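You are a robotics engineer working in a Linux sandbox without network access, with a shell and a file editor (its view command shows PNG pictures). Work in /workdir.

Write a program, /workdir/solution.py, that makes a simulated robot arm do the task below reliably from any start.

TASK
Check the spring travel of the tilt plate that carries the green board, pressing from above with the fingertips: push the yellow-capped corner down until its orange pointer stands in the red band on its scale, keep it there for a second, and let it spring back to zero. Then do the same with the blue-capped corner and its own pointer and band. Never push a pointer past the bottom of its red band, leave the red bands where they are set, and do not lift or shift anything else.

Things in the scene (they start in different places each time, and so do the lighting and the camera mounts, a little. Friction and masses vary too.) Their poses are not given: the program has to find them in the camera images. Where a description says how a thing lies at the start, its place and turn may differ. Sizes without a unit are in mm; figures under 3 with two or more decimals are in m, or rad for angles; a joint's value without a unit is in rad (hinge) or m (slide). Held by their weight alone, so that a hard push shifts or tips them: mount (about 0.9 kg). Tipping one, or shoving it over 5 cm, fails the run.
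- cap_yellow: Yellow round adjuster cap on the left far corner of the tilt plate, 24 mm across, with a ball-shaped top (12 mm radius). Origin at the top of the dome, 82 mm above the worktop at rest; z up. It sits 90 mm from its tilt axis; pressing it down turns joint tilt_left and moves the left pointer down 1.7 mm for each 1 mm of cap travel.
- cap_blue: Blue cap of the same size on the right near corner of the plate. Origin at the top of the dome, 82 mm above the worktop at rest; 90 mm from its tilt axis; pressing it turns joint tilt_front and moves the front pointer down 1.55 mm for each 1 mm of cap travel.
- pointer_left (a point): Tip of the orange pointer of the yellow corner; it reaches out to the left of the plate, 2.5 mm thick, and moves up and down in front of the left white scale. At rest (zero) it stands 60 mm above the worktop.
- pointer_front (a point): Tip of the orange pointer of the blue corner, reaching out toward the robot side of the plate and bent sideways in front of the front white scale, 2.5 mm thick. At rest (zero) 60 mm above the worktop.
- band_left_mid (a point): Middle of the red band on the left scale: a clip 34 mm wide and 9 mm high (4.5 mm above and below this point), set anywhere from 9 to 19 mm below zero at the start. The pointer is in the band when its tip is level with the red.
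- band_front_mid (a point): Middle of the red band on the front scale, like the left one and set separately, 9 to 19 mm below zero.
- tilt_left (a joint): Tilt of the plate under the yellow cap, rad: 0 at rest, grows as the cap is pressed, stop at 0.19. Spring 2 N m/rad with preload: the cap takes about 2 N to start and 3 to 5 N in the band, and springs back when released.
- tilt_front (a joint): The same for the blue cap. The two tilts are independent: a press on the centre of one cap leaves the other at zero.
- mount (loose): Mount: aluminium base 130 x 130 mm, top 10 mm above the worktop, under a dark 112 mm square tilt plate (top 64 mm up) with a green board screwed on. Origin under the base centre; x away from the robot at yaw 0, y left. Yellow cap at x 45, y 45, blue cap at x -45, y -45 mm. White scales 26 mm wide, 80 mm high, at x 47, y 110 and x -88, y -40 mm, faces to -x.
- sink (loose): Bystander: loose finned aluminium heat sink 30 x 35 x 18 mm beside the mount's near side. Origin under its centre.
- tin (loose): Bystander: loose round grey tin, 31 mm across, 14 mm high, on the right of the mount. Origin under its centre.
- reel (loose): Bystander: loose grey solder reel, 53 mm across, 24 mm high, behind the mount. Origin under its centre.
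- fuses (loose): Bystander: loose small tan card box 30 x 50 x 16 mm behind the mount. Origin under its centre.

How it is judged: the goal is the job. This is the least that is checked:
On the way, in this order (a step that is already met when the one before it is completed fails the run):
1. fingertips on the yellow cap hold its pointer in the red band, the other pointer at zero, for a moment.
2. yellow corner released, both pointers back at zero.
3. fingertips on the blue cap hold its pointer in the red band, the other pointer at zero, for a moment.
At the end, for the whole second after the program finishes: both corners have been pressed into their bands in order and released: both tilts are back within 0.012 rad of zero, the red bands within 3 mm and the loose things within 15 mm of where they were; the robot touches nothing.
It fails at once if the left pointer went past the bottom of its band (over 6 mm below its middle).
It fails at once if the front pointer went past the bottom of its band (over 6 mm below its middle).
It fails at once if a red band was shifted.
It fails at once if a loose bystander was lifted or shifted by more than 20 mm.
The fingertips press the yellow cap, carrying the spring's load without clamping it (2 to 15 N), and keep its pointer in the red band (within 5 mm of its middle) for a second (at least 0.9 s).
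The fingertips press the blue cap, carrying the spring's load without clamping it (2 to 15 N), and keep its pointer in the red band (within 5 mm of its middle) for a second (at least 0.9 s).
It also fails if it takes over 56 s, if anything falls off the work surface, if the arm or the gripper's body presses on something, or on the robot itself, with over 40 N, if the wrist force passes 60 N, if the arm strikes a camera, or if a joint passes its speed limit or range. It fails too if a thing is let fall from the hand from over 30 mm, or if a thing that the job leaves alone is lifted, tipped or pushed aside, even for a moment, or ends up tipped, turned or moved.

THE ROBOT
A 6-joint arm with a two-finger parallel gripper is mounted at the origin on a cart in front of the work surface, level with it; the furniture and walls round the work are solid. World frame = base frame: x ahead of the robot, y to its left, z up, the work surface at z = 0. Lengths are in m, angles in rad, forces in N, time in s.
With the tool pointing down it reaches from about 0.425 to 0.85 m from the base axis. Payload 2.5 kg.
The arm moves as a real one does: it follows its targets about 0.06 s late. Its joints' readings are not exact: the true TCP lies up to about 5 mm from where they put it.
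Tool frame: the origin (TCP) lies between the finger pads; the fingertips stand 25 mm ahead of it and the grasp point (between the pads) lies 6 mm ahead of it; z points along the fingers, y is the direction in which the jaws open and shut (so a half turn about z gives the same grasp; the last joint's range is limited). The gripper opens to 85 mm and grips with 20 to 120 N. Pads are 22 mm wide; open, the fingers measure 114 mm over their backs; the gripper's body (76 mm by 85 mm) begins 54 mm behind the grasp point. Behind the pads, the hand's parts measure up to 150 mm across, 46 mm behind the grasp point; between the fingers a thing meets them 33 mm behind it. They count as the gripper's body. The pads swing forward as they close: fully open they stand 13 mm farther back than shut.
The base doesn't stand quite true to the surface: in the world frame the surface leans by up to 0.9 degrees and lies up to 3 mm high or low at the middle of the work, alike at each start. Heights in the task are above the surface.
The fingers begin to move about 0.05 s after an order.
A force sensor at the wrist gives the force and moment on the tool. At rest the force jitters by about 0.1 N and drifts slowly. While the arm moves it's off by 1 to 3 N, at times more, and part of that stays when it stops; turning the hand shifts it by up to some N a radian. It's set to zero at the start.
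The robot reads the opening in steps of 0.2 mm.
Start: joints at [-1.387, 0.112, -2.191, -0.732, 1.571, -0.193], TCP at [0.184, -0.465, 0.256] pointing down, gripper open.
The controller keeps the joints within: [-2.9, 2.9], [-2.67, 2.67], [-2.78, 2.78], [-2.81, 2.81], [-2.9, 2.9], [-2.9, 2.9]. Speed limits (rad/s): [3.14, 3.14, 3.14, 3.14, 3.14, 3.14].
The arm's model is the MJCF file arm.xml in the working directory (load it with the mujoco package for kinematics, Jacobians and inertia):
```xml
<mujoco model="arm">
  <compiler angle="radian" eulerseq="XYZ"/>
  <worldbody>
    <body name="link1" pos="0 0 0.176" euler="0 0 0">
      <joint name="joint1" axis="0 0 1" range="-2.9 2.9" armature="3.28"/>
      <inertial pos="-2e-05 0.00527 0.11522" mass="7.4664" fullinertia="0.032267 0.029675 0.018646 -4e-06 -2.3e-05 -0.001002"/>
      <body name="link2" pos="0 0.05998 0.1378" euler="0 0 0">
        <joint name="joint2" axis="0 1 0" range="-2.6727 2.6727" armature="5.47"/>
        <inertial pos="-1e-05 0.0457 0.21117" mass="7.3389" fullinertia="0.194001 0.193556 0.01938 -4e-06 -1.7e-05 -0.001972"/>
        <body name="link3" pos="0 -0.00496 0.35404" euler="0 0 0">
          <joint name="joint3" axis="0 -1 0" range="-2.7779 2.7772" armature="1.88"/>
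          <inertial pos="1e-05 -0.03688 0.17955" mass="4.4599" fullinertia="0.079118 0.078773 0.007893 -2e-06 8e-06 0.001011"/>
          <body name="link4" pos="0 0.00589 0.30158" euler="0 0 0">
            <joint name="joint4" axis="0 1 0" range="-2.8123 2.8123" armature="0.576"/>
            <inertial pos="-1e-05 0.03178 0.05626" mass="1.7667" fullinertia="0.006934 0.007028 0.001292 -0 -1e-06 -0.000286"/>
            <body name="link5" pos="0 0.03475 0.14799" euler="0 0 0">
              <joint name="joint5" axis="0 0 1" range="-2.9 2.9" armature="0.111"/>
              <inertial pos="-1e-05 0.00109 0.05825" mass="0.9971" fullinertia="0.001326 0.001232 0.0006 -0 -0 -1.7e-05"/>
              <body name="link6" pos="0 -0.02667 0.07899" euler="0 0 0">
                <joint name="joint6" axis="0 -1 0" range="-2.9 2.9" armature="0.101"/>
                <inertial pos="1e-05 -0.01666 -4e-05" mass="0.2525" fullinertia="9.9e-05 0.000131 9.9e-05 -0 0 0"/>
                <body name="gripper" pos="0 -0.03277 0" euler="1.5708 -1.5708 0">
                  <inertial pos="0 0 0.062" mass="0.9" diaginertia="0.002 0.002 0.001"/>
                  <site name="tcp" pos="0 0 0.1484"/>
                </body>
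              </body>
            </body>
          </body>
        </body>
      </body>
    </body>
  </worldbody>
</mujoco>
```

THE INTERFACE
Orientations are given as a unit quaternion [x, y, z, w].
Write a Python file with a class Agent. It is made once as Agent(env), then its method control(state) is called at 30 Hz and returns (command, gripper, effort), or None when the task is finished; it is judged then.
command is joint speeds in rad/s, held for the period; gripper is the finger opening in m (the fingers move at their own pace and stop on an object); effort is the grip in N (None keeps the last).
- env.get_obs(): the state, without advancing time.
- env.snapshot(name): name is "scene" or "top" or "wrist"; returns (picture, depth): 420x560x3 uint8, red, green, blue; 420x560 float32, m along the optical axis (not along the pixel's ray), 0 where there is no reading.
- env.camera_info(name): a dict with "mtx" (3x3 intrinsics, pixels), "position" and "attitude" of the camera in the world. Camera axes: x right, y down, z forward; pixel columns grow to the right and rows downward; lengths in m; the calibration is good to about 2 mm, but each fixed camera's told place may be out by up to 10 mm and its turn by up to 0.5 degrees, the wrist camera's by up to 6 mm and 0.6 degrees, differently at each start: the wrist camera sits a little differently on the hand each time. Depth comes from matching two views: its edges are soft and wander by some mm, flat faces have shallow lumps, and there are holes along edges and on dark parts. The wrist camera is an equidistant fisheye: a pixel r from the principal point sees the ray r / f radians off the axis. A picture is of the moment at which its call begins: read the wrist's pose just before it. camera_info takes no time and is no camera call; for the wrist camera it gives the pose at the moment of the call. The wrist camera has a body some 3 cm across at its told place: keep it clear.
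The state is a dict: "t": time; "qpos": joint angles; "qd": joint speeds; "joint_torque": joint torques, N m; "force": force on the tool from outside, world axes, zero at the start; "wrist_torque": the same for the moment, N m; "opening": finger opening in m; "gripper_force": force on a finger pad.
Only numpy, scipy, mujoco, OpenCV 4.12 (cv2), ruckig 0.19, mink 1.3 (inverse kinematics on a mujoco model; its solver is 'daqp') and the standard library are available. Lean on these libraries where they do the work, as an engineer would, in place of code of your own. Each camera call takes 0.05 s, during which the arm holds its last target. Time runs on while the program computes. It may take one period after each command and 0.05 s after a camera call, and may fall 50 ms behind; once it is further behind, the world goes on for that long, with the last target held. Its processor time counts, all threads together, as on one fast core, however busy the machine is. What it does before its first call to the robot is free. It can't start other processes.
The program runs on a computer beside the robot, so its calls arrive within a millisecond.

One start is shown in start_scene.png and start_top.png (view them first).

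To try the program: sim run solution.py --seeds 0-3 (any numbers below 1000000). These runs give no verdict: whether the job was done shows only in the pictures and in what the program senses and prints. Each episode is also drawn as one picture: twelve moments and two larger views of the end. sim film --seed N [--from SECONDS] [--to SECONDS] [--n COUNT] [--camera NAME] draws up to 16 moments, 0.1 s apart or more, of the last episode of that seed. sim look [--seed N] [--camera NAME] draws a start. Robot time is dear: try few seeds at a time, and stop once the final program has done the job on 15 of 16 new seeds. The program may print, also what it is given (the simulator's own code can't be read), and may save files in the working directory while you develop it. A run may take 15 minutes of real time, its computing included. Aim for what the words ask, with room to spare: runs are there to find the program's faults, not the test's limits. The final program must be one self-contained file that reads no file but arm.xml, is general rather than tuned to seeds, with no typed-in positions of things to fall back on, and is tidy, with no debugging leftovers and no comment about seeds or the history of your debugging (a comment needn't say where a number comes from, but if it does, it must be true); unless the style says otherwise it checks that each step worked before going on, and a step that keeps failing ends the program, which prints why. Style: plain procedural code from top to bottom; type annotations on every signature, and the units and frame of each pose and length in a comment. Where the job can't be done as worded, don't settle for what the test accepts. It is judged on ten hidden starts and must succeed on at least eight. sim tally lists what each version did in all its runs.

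View /workdir/start_scene.png

View /workdir/start_top.png

```bash
cd /workdir; ls -la; sim --help; cat arm.xml | head -5; nproc
```

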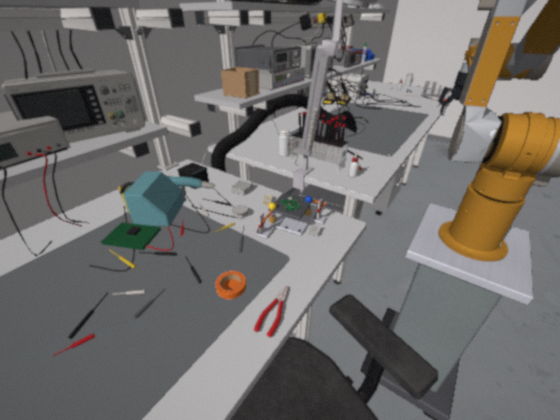

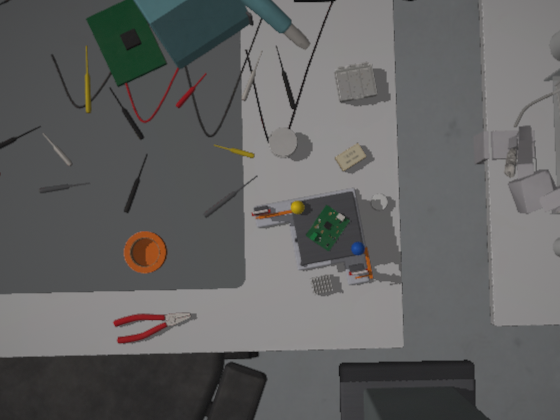

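```text
total 576
drwxr-xr-x  3 agent agent   4096 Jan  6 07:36 .
drwxr-xr-x 23 root  root    4096 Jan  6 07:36 ..
-rw-r--r--  1 agent agent   2103 Jan  1  1970 arm.xml
drwxr-xr-x  2 agent agent   4096 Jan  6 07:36 pics
-rw-r--r--  1 agent agent 359857 Jan  1  1970 start_scene.png
-rw-r--r--  1 agent agent 209456 Jan  1  1970 start_top.png
usage: sim [-h] {run,look,film,tally} ...

positional arguments:
  {run,look,film,tally}

options:
  -h, --help            show this help message and exit
<mujoco model="arm">
  <compiler angle="radian" eulerseq="XYZ"/>
  <worldbody>
    <body name="link1" pos="0 0 0.176" euler="0 0 0">
      <joint name="joint1" axis="0 0 1" range="-2.9 2.9" armature="3.28"/>
4
```

```bash
cd /workdir; sim run --help; sim look --help; sim film --help; ls pics
cat > probe0.py <<'E'
import numpy as np, pickle
class Agent:
    def __init__(s, env): s.env=env
    def control(s, st):
        d={'st':st}
        for n in ('scene','top','wrist'):
            i=s.env.camera_info(n); d[n]=(i,)+tuple(s.env.snapshot(n)); print(n,i)
        print(st)
        import os,glob
        pickle.dump(d,open('d0_%d.pkl'%len(glob.glob('d0_*')),'wb'))
        return None
E
sim run probe0.py --seeds 0-3; ls . pics
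```

```text
usage: sim run [-h] [--seeds SEEDS] [--film] program

positional arguments:
  program

options:
  -h, --help     show this help message and exit
  --seeds SEEDS
  --film
usage: sim look [-h] [--seed SEED] [--camera CAMERA]

options:
  -h, --help       show this help message and exit
  --seed SEED
  --camera CAMERA
usage: sim film [-h] [--seed SEED] [--from START] [--to STOP] [--n N]
                [--camera CAMERA]

options:
  -h, --help       show this help message and exit
  --seed SEED
  --from START
  --to STOP
  --n N
  --camera CAMERA
seed 0: ran (1.45 s)
  peaks (forces smoothed over 0.04 s; joint_speed as a share of its limit): {'wrist_N': 0.3, 'joint_speed': 0.0}
  printed:
    scene {'mtx': array([[281.96520667,   0.        , 276.82286316],
           [  0.        , 281.96520667, 209.14363464],
           [  0.        ,   0.        ,   1.        ]]), 'position': array([0.11564843, 0.85315869, 0.54789323]), 'attitude': array([-0.24248637,  0.85066066, -0.44359764,  0.14421487])}
    top {'mtx': array([[764.53703522,   0.        , 290.155685  ],
           [  0.        , 764.53703522, 215.91497149],
           [  0.        ,   0.        ,   1.        ]]), 'position': array([0.46584109, 0.30021654, 1.39419595]), 'attitude': array([-0.70668694,  0.70700017, -0.01488585,  0.02286359])}
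    wrist {'mtx': array([[325.1922621 ,   0.        , 275.81199331],
           [  0.        , 325.1922621 , 208.05742588],
           [  0.        ,   0.        ,   1.        ]]), 'position': array([ 0.19974803, -0.54628191,  0.36654144]), 'attitude': array([-0.18453593,  0.96819416,  0.16640659, -0.02924731])}
    {'t': 0.0, 'qpos': array([-1.38744989,  0.116425  , -2.19826697, -0.72717135,  1.57080596,
           -0.19251923]), 'qd': array([ 0.00099253, -0.00487015,  0.00493242, -0.00568066, -0.00173424,
            0.00012552]), 'joint_torque': array([-2.56567761e-01, -2.54217177e+01,  2.00087938e+01, -5.76543577e+00,
           -5.43046721e-03,  1.64166272e-03]), 'force': array([0., 0., 0.]), 'wrist_torque': array([-7.27759430e-05, -1.02398077e-03,  6.19416616e-04]), 'gripper_force': 0.0, 'opening': 0.085462}
seed 1: ran (1.45 s)
  peaks (forces smoothed over 0.04 s; joint_speed as a share of its limit): {'wrist_N': 0.3, 'joint_speed': 0.0}
  printed:
    scene {'mtx': array([[281.96520667,   0.        , 276.82286316],
           [  0.        , 281.96520667, 209.14363464],
           [  0.        ,   0.        ,   1.        ]]), 'position': array([0.13355234, 0.87272458, 0.54701557]), 'attitude': array([-0.2697663 ,  0.84308821, -0.44039711,  0.14992933])}
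    top {'mtx': array([[764.53703522,   0.        , 290.155685  ],
           [  0.        , 764.53703522, 215.91497149],
           [  0.        ,   0.        ,   1.        ]]), 'position': array([0.46068801, 0.29113174, 1.38641096]), 'attitude': array([-0.70017115,  0.71381342, -0.00716827,  0.01339305])}
    wrist {'mtx': array([[325.1922621 ,   0.        , 275.81199331],
           [  0.        , 325.1922621 , 208.05742588],
           [  0.        ,   0.        ,   1.        ]]), 'position': array([ 0.19974268, -0.5462836 ,  0.36654352]), 'attitude': array([-0.18453593,  0.96819416,  0.16640659, -0.02924731])}
    {'t': 0.0, 'qpos': array([-1.38744094,  0.1164332 , -2.19827945, -0.72718026,  1.57080849,
           -0.19249556]), 'qd': array([-0.00018807, -0.00403791,  0.00518422, -0.00504118,  0.00155099,
            0.00161516]), 'joint_torque': array([-2.55684870e-01, -2.54270565e+01,  2.00108089e+01, -5.76483114e+00,
           -9.31447331e-04,  3.80450605e-03]), 'force': array([0., 0., 0.]), 'wrist_torque': array([0.01186852, 0.00791189, 0.00447219]), 'gripper_force': 0.0, 'opening': 0.085462}
seed 2: ran (1.45 s)
  peaks (forces smoothed over 0.04 s; joint_speed as a share of its limit): {'wrist_N': 0.3, 'joint_speed': 0.0}
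  printed:
    scene {'mtx': array([[281.96520667,   0.        , 276.82286316],
           [  0.        , 281.96520667, 209.14363464],
           [  0.        ,   0.        ,   1.        ]]), 'position': array([0.109691  , 0.85602408, 0.55254173]), 'attitude': array([-0.26473947,  0.84616761, -0.43983401,  0.14303647])}
    top {'mtx': array([[764.53703522,   0.        , 290.155685  ],
           [  0.        , 764.53703522, 215.91497149],
           [  0.        ,   0.        ,   1.        ]]), 'position': array([0.45038983, 0.28128134, 1.41960558]), 'attitude': array([-0.69596713,  0.71753562, -0.01264161,  0.0247501 ])}
    wrist {'mtx': array([[325.1922621 ,   0.        , 275.81199331],
           [  0.        , 325.1922621 , 208.05742588],
           [  0.        ,   0.        ,   1.        ]]), 'position': array([ 0.19974942, -0.54628211,  0.36653946]), 'attitude': array([-0.18453593,  0.96819416,  0.16640659, -0.02924731])}
    {'t': 0.0, 'qpos': array([-1.38742889,  0.1164335 , -2.19827369, -0.72717219,  1.57079875,
           -0.19248837]), 'qd': array([-0.00040097, -0.00510383,  0.00772775, -0.00435415,  0.00072376,
           -0.00112983]), 'joint_torque': array([-2.56553135e-01, -2.54306454e+01,  2.00086347e+01, -5.76551694e+00,
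           -5.06103733e-03, -2.91963631e-03]), 'force': array([0., 0., 0.]), 'wrist_torque': array([-0.0001822 ,  0.00172424,  0.00130024]), 'gripper_force': 0.0, 'opening': 0.085462}
seed 3: ran (1.45 s)
  peaks (forces smoothed over 0.04 s; joint_speed as a share of its limit): {'wrist_N': 0.3, 'joint_speed': 0.0}
  printed:
    scene {'mtx': array([[281.96520667,   0.        , 276.82286316],
           [  0.        , 281.96520667, 209.14363464],
           [  0.        ,   0.        ,   1.        ]]), 'position': array([0.12053481, 0.86854594, 0.55727608]), 'attitude': array([-0.27635479,  0.84046145, -0.4445038 ,  0.14024608])}
    top {'mtx': array([[764.53703522,   0.        , 290.155685  ],
           [  0.        , 764.53703522, 215.91497149],
           [  0.        ,   0.        ,   1.        ]]), 'position': array([0.46518832, 0.2811776 , 1.413711  ]), 'attitude': array([-0.70250601,  0.71140962, -0.00847466,  0.01760233])}
    wrist {'mtx': array([[325.1922621 ,   0.        , 275.81199331],
           [  0.        , 325.1922621 , 208.05742588],
           [  0.        ,   0.        ,   1.        ]]), 'position': array([ 0.19974881, -0.54628053,  0.36654364]), 'attitude': array([-0.18453593,  0.96819416,  0.16640659, -0.02924731])}
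    {'t': 0.0, 'qpos': array([-1.38743757,  0.11643189, -2.19828263, -0.7271732 ,  1.57082054,
           -0.19250027]), 'qd': array([-0.00068212, -0.00348586,  0.00682893, -0.0040143 , -0.00064798,
           -0.0007289 ]), 'joint_torque': array([-2.59960738e-01, -2.54366749e+01,  2.00077175e+01, -5.76094926e+00,
           -3.13980049e-03, -5.70747111e-04]), 'force': array([0., 0., 0.]), 'wrist_torque': array([-0.00934343,  0.00146344,  0.00712273]), 'gripper_force': 0.0, 'opening': 0.085462}
4 run
.:
arm.xml
d0_0.pkl
d0_1.pkl
d0_2.pkl
d0_3.pkl
pics
probe0.py
start_scene.png
start_top.png

pics:
```

```bash
cd /workdir; cat > v0.py <<'E'
import pickle,cv2,numpy as np
from scipy.spatial.transform import Rotation as R
rows=[];r2=[];r3=[]
for k in range(4):
    d=pickle.load(open(f'd0_{k}.pkl','rb'))
    i,im,dp=d['top']
    rows.append(cv2.resize(im[130:330,220:420],None,fx=3,fy=3,interpolation=cv2.INTER_CUBIC))
    K=i['mtx'];v,u=np.mgrid[:420,:560]
    P=np.stack([(u-K[0,2])/K[0,0]*dp,(v-K[1,2])/K[1,1]*dp,dp],-1)@R.from_quat(i['attitude']).as_matrix().T+i['position']
    z=np.clip((P[...,2]+.02)/.15,0,1)*255
    r2.append(cv2.resize(cv2.applyColorMap(z.astype(np.uint8),cv2.COLORMAP_TURBO)[130:330,220:420,::-1],None,fx=3,fy=3,interpolation=0))
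    r3.append(cv2.resize(d['scene'][1][150:270,230:350],None,fx=5,fy=5,interpolation=cv2.INTER_CUBIC))
    print(P[230,330])
cv2.imwrite('a.png',np.vstack([np.hstack(rows),np.hstack(r2),np.hstack(r3)])[...,::-1])
cv2.imwrite('b.png',cv2.resize(d['wrist'][1][...,::-1],None,fx=2,fy=2))
import mujoco
m=mujoco.MjModel.from_xml_path('arm.xml');D=mujoco.MjData(m);D.qpos[:]=d['st']['qpos'];mujoco.mj_forward(m,D)
Rt=D.site_xmat[0].reshape(3,3);pt=D.site_xpos[0];print(pt,Rt)
i=d['wrist'][0];print(Rt.T@(i['position']-pt),Rt.T@R.from_quat(i['attitude']).as_matrix())
E
python v0.py
```

View /workdir/a.png

View /workdir/b.png

```text
[0.48928253 0.22841422 0.06680561]
[0.51212126 0.24616917 0.07044633]
[0.47358727 0.23393298 0.06240663]
[0.49512598 0.2337873  0.07004518]
[ 0.18276807 -0.46090952  0.24961167] [[ 0.36704024 -0.93020007 -0.00304621]
 [-0.93005998 -0.36703887  0.01645908]
 [-0.01642832 -0.00320799 -0.9998599 ]]
[ 0.08371355  0.0151639  -0.11836829] [[ 5.87030730e-05 -9.48261438e-01 -3.17490538e-01]
 [ 9.99998761e-01  5.55116747e-04 -1.47309210e-03]
 [ 1.57312075e-03 -3.17490058e-01  9.48260296e-01]]
```

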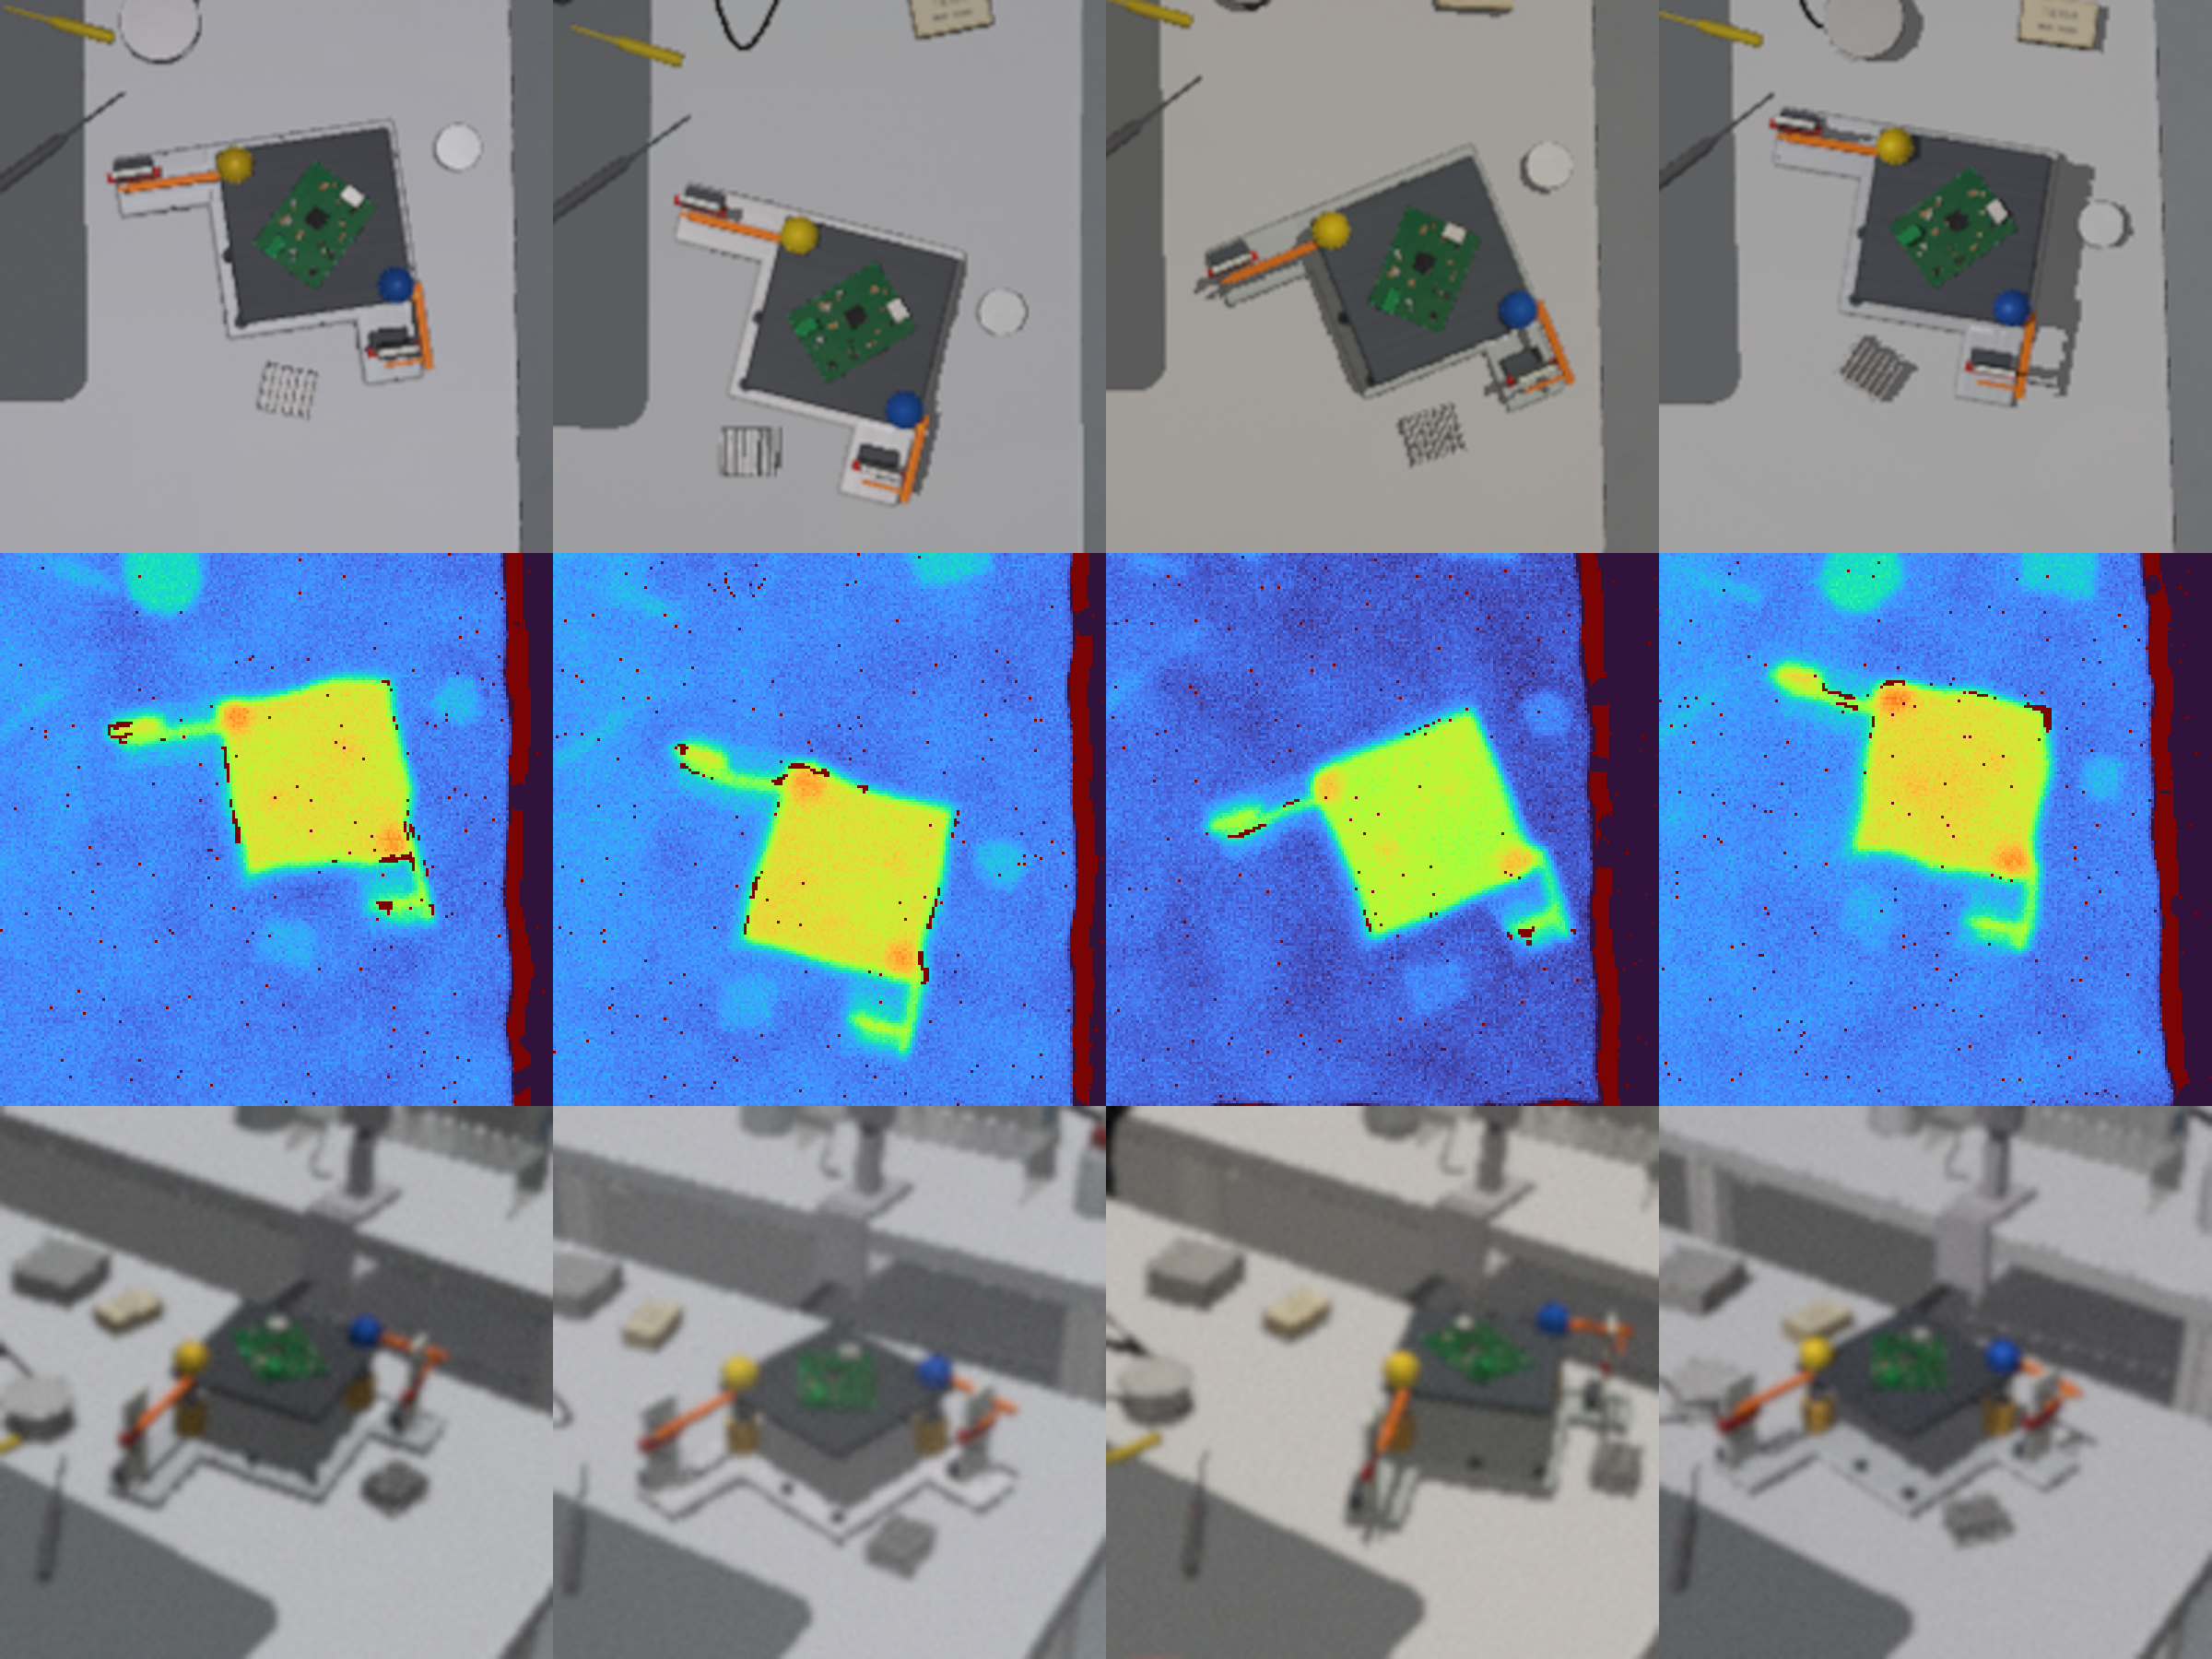

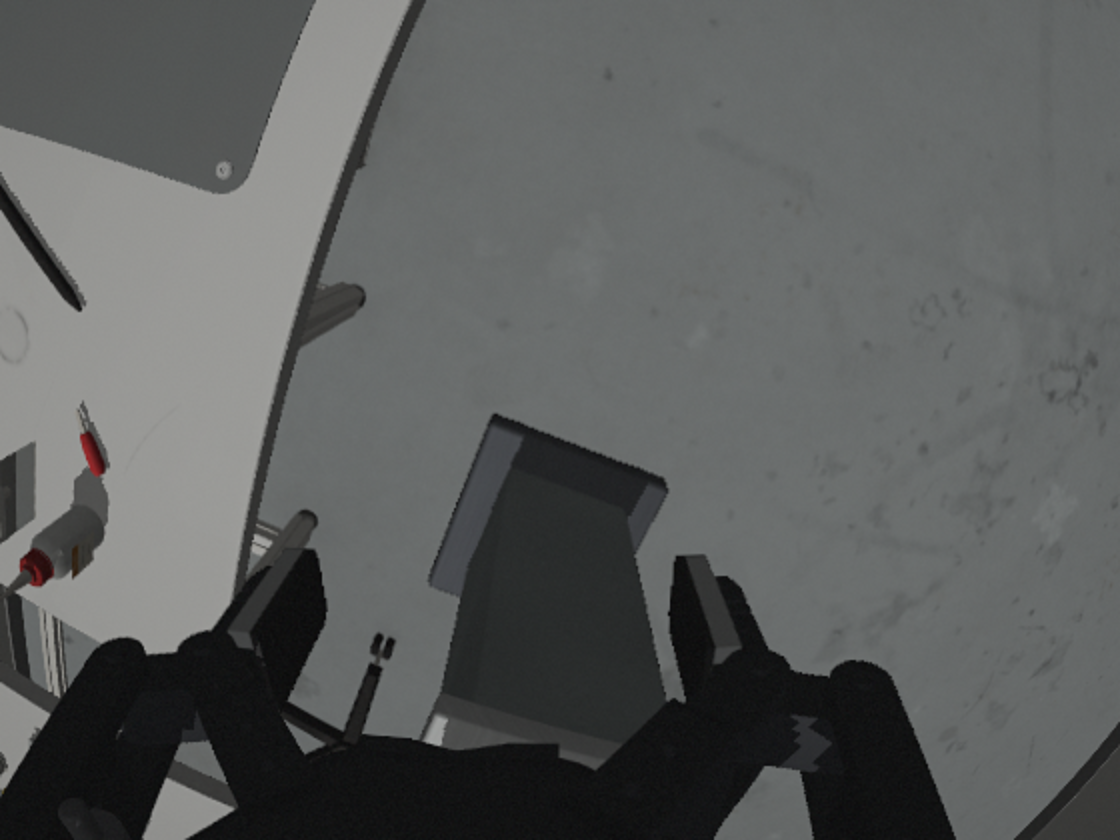

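```bash
cd /workdir; cat > v1.py <<'E'
import pickle,cv2,numpy as np
from scipy.spatial.transform import Rotation as R
out=[]
for k in (0,2):
    d=pickle.load(open(f'd0_{k}.pkl','rb'))
    H=np.full((400,400),-1.)
    for n in ('top','scene'):
        i,im,dp=d[n]
        K=i['mtx'];v,u=np.mgrid[:420,:560]
        P=np.stack([(u-K[0,2])/K[0,0]*dp,(v-K[1,2])/K[1,1]*dp,dp],-1)@R.from_quat(i['attitude']).as_matrix().T+i['position']
        P=P[dp>0];P=P[P[:,2]<1.0]
        r=((1.3-P[:,0])/.005).astype(int);c=((1-P[:,1])/.005).astype(int);ok=(r>=0)&(r<400)&(c>=0)&(c<400)
        np.maximum.at(H,(r[ok],c[ok]),P[ok,2])
        s=P[(P[:,2]>.12)&(P[:,0]>.3)&(P[:,0]<.9)&(abs(P[:,1])<.35)]
        for z in np.arange(.1,1,.1):
            t=s[(s[:,2]>z)&(s[:,2]<z+.1)]
            if len(t)>5: print(k,n,round(z,1),len(t),np.percentile(t,[3,50,97],axis=0)[:,:2].T.round(2).tolist())
    im=cv2.applyColorMap((np.clip((H+.05)/.9,0,1)*255).astype(np.uint8),cv2.COLORMAP_TURBO);im[H<-.1]=0
    cv2.circle(im,(200,260),100,(255,255,255));cv2.circle(im,(200,260),2,(255,255,255))
    out.append(cv2.resize(im,None,fx=2,fy=2,interpolation=0))
cv2.imwrite('a.png',np.hstack(out))
cv2.imwrite('b.png',cv2.resize(d['scene'][1][...,::-1],None,fx=2.5,fy=2.5,interpolation=cv2.INTER_CUBIC))
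E
python v1.py
```

View /workdir/a.png

View /workdir/b.png

```text
0 top 0.1 129 [[0.59, 0.63, 0.67], [-0.13, -0.09, -0.07]]
0 top 0.2 246 [[0.58, 0.61, 0.65], [-0.1, -0.06, -0.04]]
0 top 0.3 154 [[0.58, 0.61, 0.62], [-0.07, -0.04, -0.03]]
0 top 0.4 415 [[0.52, 0.56, 0.6], [-0.03, -0.01, 0.01]]
0 top 0.5 1082 [[0.52, 0.54, 0.56], [-0.02, -0.0, 0.01]]
0 scene 0.1 634 [[0.55, 0.62, 0.77], [-0.25, -0.19, -0.05]]
0 scene 0.2 320 [[0.58, 0.61, 0.73], [-0.21, -0.04, -0.02]]
0 scene 0.3 375 [[0.56, 0.58, 0.63], [-0.07, -0.02, -0.0]]
0 scene 0.4 570 [[0.52, 0.55, 0.6], [-0.05, 0.01, 0.03]]
0 scene 0.5 286 [[0.52, 0.55, 0.61], [-0.19, -0.06, 0.03]]
0 scene 0.6 6 [[0.59, 0.6, 0.62], [-0.2, -0.17, -0.16]]
2 top 0.1 187 [[0.58, 0.62, 0.66], [-0.1, -0.07, -0.04]]
2 top 0.2 311 [[0.57, 0.59, 0.64], [-0.07, -0.04, -0.02]]
2 top 0.3 123 [[0.56, 0.6, 0.61], [-0.04, -0.02, -0.0]]
2 top 0.4 767 [[0.51, 0.55, 0.58], [-0.01, 0.01, 0.03]]
2 top 0.5 881 [[0.51, 0.53, 0.55], [-0.01, 0.01, 0.03]]
2 scene 0.1 470 [[0.56, 0.62, 0.74], [-0.26, -0.2, -0.05]]
2 scene 0.2 306 [[0.58, 0.61, 0.65], [-0.18, -0.05, -0.03]]
2 scene 0.3 360 [[0.56, 0.58, 0.61], [-0.07, -0.03, -0.01]]
2 scene 0.4 559 [[0.52, 0.55, 0.59], [-0.05, 0.0, 0.02]]
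2 scene 0.5 199 [[0.53, 0.56, 0.61], [-0.2, -0.09, -0.02]]
```

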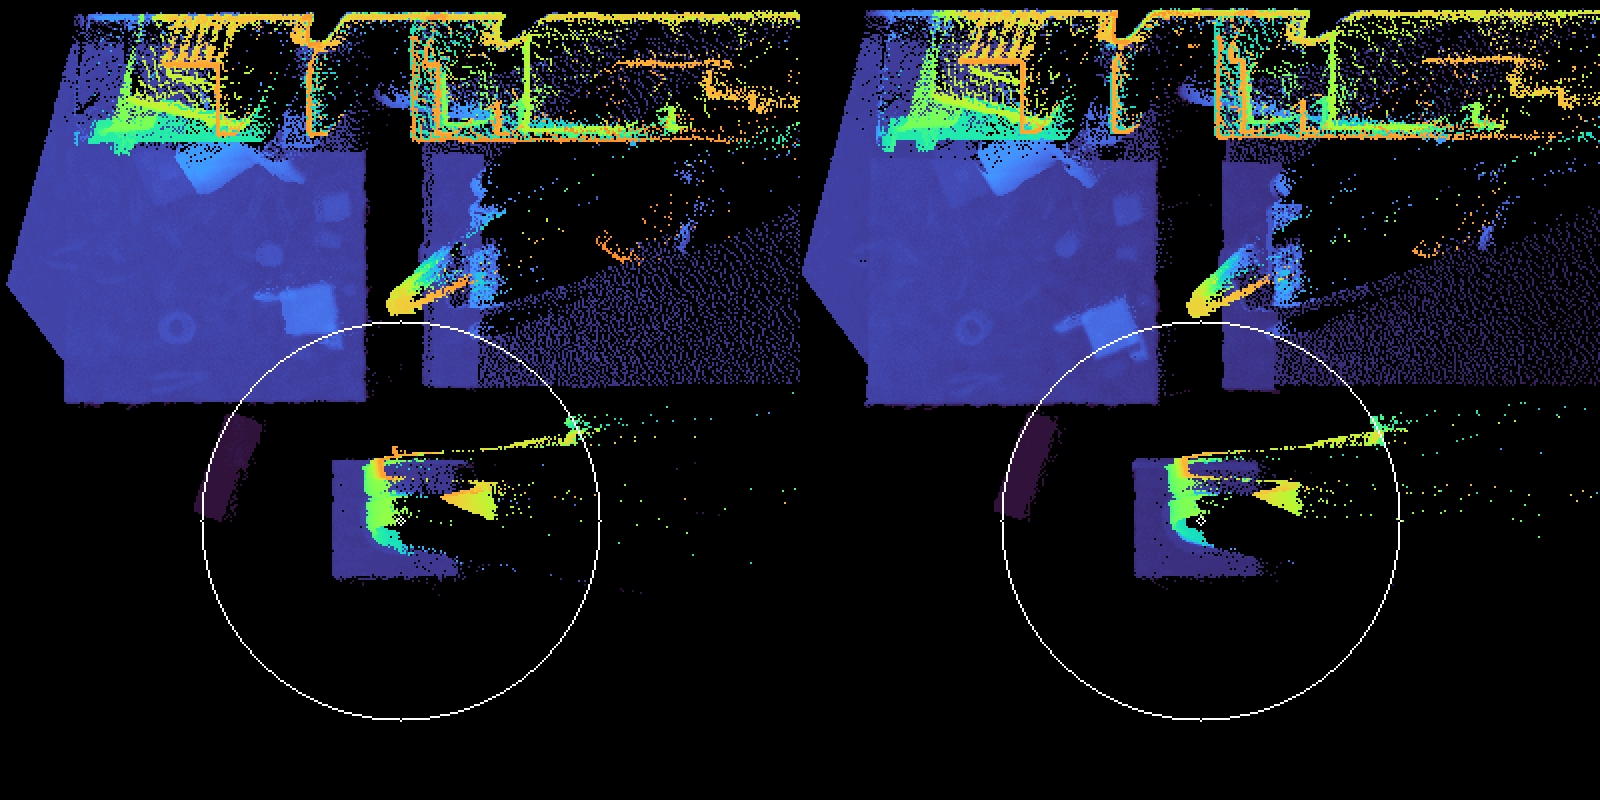

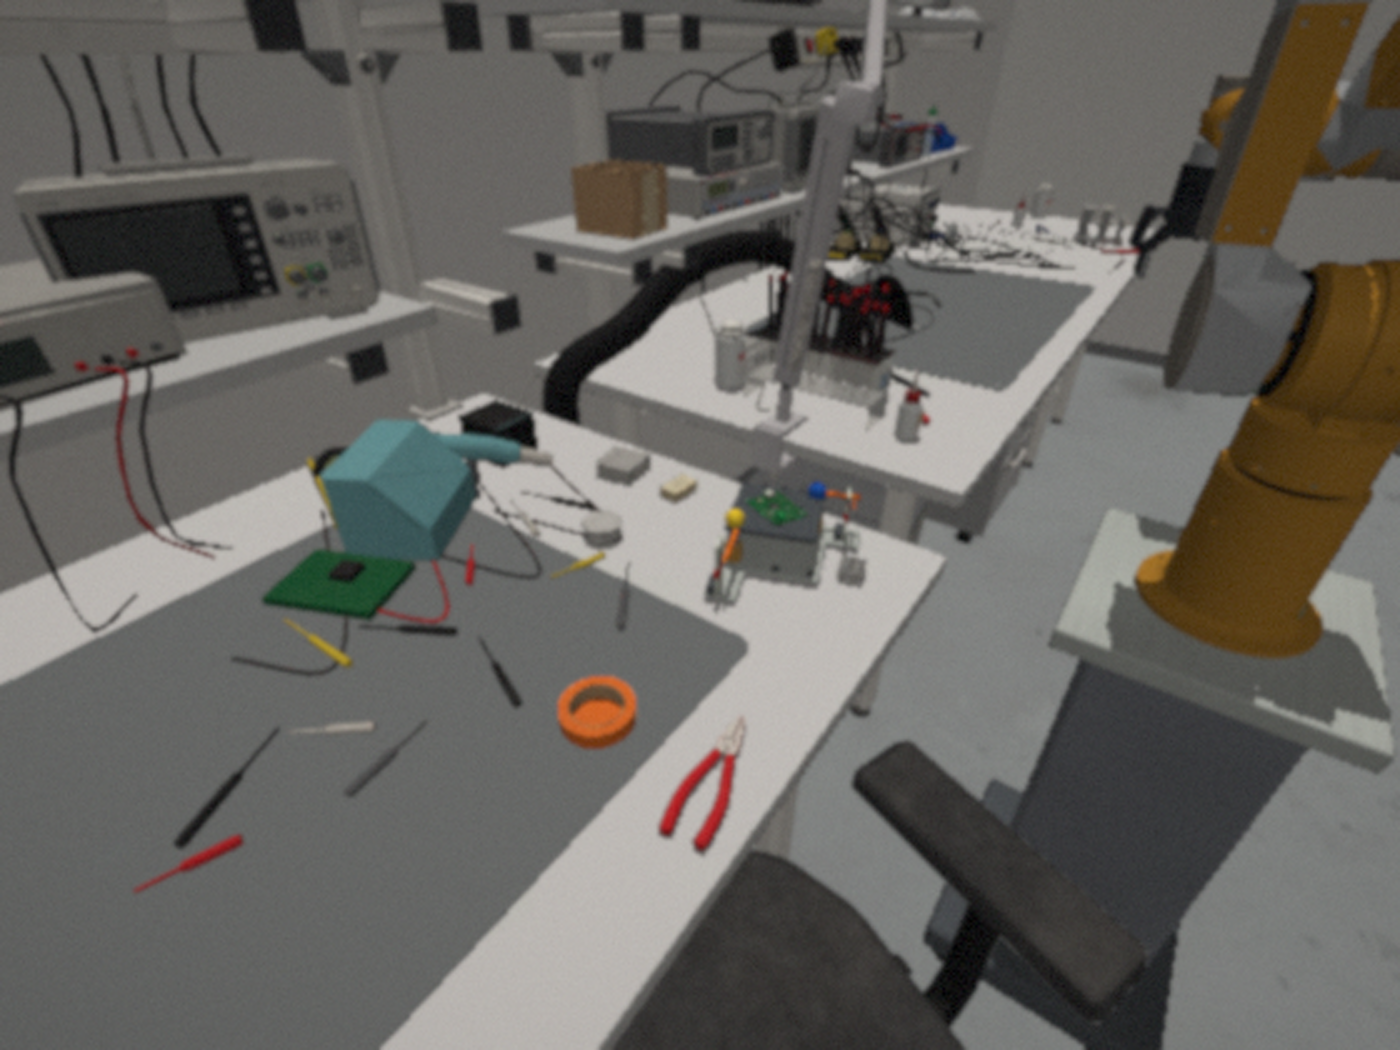

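```bash
cd /workdir; cat > base.txt <<'E'
import cv2, mink, mujoco, numpy as np, ruckig, pickle, glob
from scipy.spatial.transform import Rotation as Rot
DT=1/30
MODEL=mujoco.MjModel.from_xml_path('arm.xml'); CFG=mink.Configuration(MODEL)
def fk(q):
    CFG.update(q); return CFG.get_transform_frame_to_world('tcp','site').as_matrix()
def ik(T,q):
    CFG.update(q); t=mink.FrameTask('tcp','site',1.0,0.3,lm_damping=0.1); t.set_target(mink.SE3.from_matrix(T))
    for i in range(100):
        if np.linalg.norm(t.compute_error(CFG))<1e-6: return CFG.q
        CFG.integrate_inplace(mink.solve_ik(CFG,[t],1.0,'daqp',1e-8),1.0)
    print('ik fail',t.compute_error(CFG)); return CFG.q
def down(p,az,tilt=0):
    T=np.eye(4);T[:3,:3]=(Rot.from_euler('z',az)*Rot.from_euler('y',tilt)*Rot.from_euler('x',np.pi)).as_matrix();T[:3,3]=p;return T
def move(env,g,grip=0.,v=1.2,settle=12):
    inp=ruckig.InputParameter(6);inp.current_position=env.get_obs()['qpos'];inp.target_position=g
    inp.max_velocity=[v]*5+[2*v];inp.max_acceleration=[2.5]*5+[5];inp.max_jerk=[12]*5+[24]
    tr=ruckig.Trajectory(6);ruckig.Ruckig(6).calculate(inp,tr)
    at=lambda t:np.array(tr.at_time(min(max(t,0),tr.duration))[0])
    for k in range(int(tr.duration/DT)+settle):
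        t=k*DT;q=env.get_obs()['qpos']
        yield (at(t+DT)-at(t))/DT+3*(at(t-.06)-q),grip,40
def caps(env):
    i=env.camera_info('top');im,dp=env.snapshot('top');h=cv2.cvtColor(im,cv2.COLOR_RGB2HSV);o=[]
    for lo,hi in((20,35),(100,125)):
        n,l,s,c=cv2.connectedComponentsWithStats(cv2.inRange(h,(lo,130,40),(hi,255,255)));L=[]
        for k in range(1,n):
            if 60<s[k,4]<300 and max(s[k,2:4])<20:
                K=i['mtx'];r=Rot.from_quat(i['attitude']).apply([(c[k,0]-K[0,2])/K[0,0],(c[k,1]-K[1,2])/K[1,1],1])
                L.append(i['position']+r*(.07-i['position'][2])/r[2])
        o.append(L)
    return min(((a,b) for a in o[0] for b in o[1]),key=lambda p:abs(np.linalg.norm(p[0]-p[1])-.1273))
class Agent:
    def __init__(s,env): s.g=run(env)
    def control(s,st): return next(s.g,None)
E
cat base.txt - > probe1.py <<'E'
def run(env):
    y,b=caps(env);c=(y+b)/2;c[2]=0;yaw=np.arctan2(*(y-b)[1::-1])-np.pi/4;print(y,b,yaw)
    M=Rot.from_euler('z',yaw);log=[]
    def snap(n):
        s=env.get_obs();i=env.camera_info('wrist');log.append((n,s,i)+tuple(env.snapshot('wrist')));print(n,round(s['t'],2),s['qpos'].round(2),s['force'].round(2),s['opening'])
    q=env.get_obs()['qpos'];f=np.array([q[0],-.35,-2.5,-.58,np.pi/2,-1.6])
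    yield from move(env,f,settle=1)
    f[0]=np.arctan2(c[1],c[0])-.2;f[5]=-2.5
    yield from move(env,f);snap('fold')
    for n,p,tilt in(('a',(-.11,-.03,.17),0),('b',(-.08,-.03,.15),.15),('c',(-.03,.11,.14),.25),('d',(.045,.045,.13),0),('e',(-.045,-.045,.13),0)):
        p=c+M.apply(p);az=min(yaw+np.pi,np.arctan2(p[1],p[0])+2.55)
        T=down(p,az,tilt);g=ik(T,env.get_obs()['qpos'])
        yield from move(env,g,v=.6);snap(n);print('   err',((fk(env.get_obs()['qpos'])-T)[:3,3]*1e3).round(2),az-yaw)
    pickle.dump((y,b,yaw,log),open('d1_%d.pkl'%len(glob.glob('d1_*')),'wb'))
E
cat > t.py <<'E'
from probe1 import *
q=np.array([.3,-.35,-2.5,-.58,np.pi/2,-2.5]);print(fk(q))
for c,yaw in(((.47,.23,0),.35),((.51,.25,0),-.3)):
  for n,p,tilt in(('a',(-.11,-.03,.17),0),('b',(-.08,-.03,.15),.15),('c',(-.03,.11,.14),.25),('d',(.045,.045,.13),0),('e',(-.045,-.045,.13),0)):
    p=c+Rot.from_euler('z',yaw).apply(p);az=min(yaw+np.pi,np.arctan2(p[1],p[0])+2.55)
    T=down(p,az,tilt);g=ik(T,q);print(n,g.round(2),T[:3,2].round(2),CFG.data.xpos[4].round(2))
E
python t.py
```

```text
[[-9.42220868e-01  3.34991433e-01  7.59529472e-04  3.13872496e-01]
 [ 3.34991686e-01  9.42221055e-01  2.31869663e-04  1.97223942e-01]
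 [-6.37970310e-04  4.72908493e-04 -9.99999685e-01  2.73644206e-01]
 [ 0.00000000e+00  0.00000000e+00  0.00000000e+00  1.00000000e+00]]
a [ 0.18  0.2  -2.59 -1.22  1.57 -2.78] [ 0.  0. -1.] [0.16 0.09 0.38]
b [ 0.22  0.49 -2.61 -1.67  1.51 -2.74] [ 0.15 -0.03 -0.99] [0.16 0.1  0.32]
c [ 0.53  0.67 -2.39 -1.72  1.46 -2.7 ] [ 0.25  0.02 -0.97] [0.18 0.18 0.29]
d [ 0.36  0.6  -2.06 -1.09  1.57 -2.72] [ 0.  0. -1.] [0.3  0.18 0.34]
e [ 0.17  0.47 -2.41 -1.31  1.57 -2.75] [ 0.  0. -1.] [0.23 0.1  0.34]
a [ 0.37  0.31 -2.4  -1.14  1.57 -2.48] [ 0.  0. -1.] [0.2  0.14 0.38]
b [ 0.37  0.51 -2.43 -1.48  1.48 -2.48] [ 0.14 -0.04 -0.99] [0.2  0.14 0.33]
c [ 0.52  0.74 -1.96 -1.3   1.39 -2.33] [ 0.24 -0.07 -0.97] [0.29 0.24 0.3 ]
d [ 0.31  0.69 -1.85 -0.97  1.57 -2.53] [ 0.  0. -1.] [0.36 0.18 0.34]
e [ 0.26  0.51 -2.31 -1.24  1.57 -2.58] [ 0.  0. -1.] [0.24 0.13 0.34]
```

```bash
cd /workdir; sim run probe1.py --seeds 1-2; ls pics
cat > v2.py <<'E'
import pickle,cv2,numpy as np
for k in (0,1):
    log=pickle.load(open(f'd1_{k}.pkl','rb'))[3]
    ims=[l[3] for l in log]
    cv2.imwrite(f'w{k}.png',np.vstack([np.hstack(ims[:3]),np.hstack(ims[3:])])[...,::-1])
E
python v2.py
```

View /workdir/w0.png

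View /workdir/w1.png

```text
seed 1: ran (13.48 s)
  peaks (forces smoothed over 0.04 s; joint_speed as a share of its limit): {'wrist_N': 1.61, 'joint_speed': 0.67}
  printed:
    [0.50373066 0.28381677 0.07      ] [0.45236379 0.16867927 0.07      ] 0.36576305142098176
    fold 3.78 [ 0.24 -0.35 -2.5  -0.58  1.57 -2.5 ] [-1.66  1.43 -0.01] 0.0
    a 5.73 [ 0.16  0.21 -2.57 -1.21  1.57 -2.78] [-2.03  1.11  0.15] 0.0
       err [-0.23  0.03  0.33] 2.5746811535474023
    b 7.35 [ 0.2   0.49 -2.59 -1.65  1.51 -2.74] [-2.27  0.72  0.05] 0.0
       err [-0.15  0.05  0.38] 2.573026584728699
    c 8.77 [ 0.52  0.67 -2.38 -1.71  1.46 -2.7 ] [-1.91  0.45 -0.28] 0.0
       err [ 0.48 -0.35  1.04] 2.843482982687166
    d 10.68 [ 0.35  0.61 -2.05 -1.08  1.57 -2.72] [-1.91  0.76  0.19] 0.0
       err [-0.13  0.6   0.52] 2.697951484043406
    e 12.13 [ 0.16  0.48 -2.38 -1.29  1.57 -2.75] [-1.84  0.87  0.01] 0.0
       err [-0.23  0.47 -0.53] 2.5402617529417926
seed 2: ran (13.42 s)
  peaks (forces smoothed over 0.04 s; joint_speed as a share of its limit): {'wrist_N': 1.67, 'joint_speed': 0.67}
  printed:
    [0.58039325 0.27560354 0.07      ] [0.47498485 0.20460749 0.07      ] -0.19265691710901478
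    fold 3.78 [ 0.22 -0.35 -2.5  -0.58  1.57 -2.5 ] [-0.94  0.05  0.33] 0.0
    a 5.77 [ 0.31  0.31 -2.39 -1.13  1.57 -2.64] [-0.74 -0.42  0.42] 0.0
       err [-0.26 -0.17  0.54] 3.141592653589793
    b 7.25 [ 0.31  0.52 -2.41 -1.49  1.5  -2.65] [-0.96 -0.16  0.24] 0.0
       err [-0.03  0.18  0.75] 3.141592653589793
    c 8.87 [ 0.5   0.75 -1.98 -1.35  1.41 -2.47] [-0.64 -0.34  0.17] 0.0
       err [ 0.78 -0.77  1.45] 3.141592653589793
    d 10.42 [ 0.3   0.71 -1.8  -0.94  1.57 -2.65] [-1.02 -0.03  0.3 ] 0.0
       err [-0.44  1.05  0.32] 3.141592653589793
    e 12.07 [ 0.22  0.52 -2.26 -1.22  1.57 -2.73] [-0.5  -0.14  0.18] 0.0
       err [-0.25  0.14 -0.85] 3.141592653589793
seed 1 drawn, picture: /workdir/pics/film_6_1.png
seed 2 drawn, picture: /workdir/pics/film_6_2.png
2 run
film_6_1.png
film_6_2.png
```

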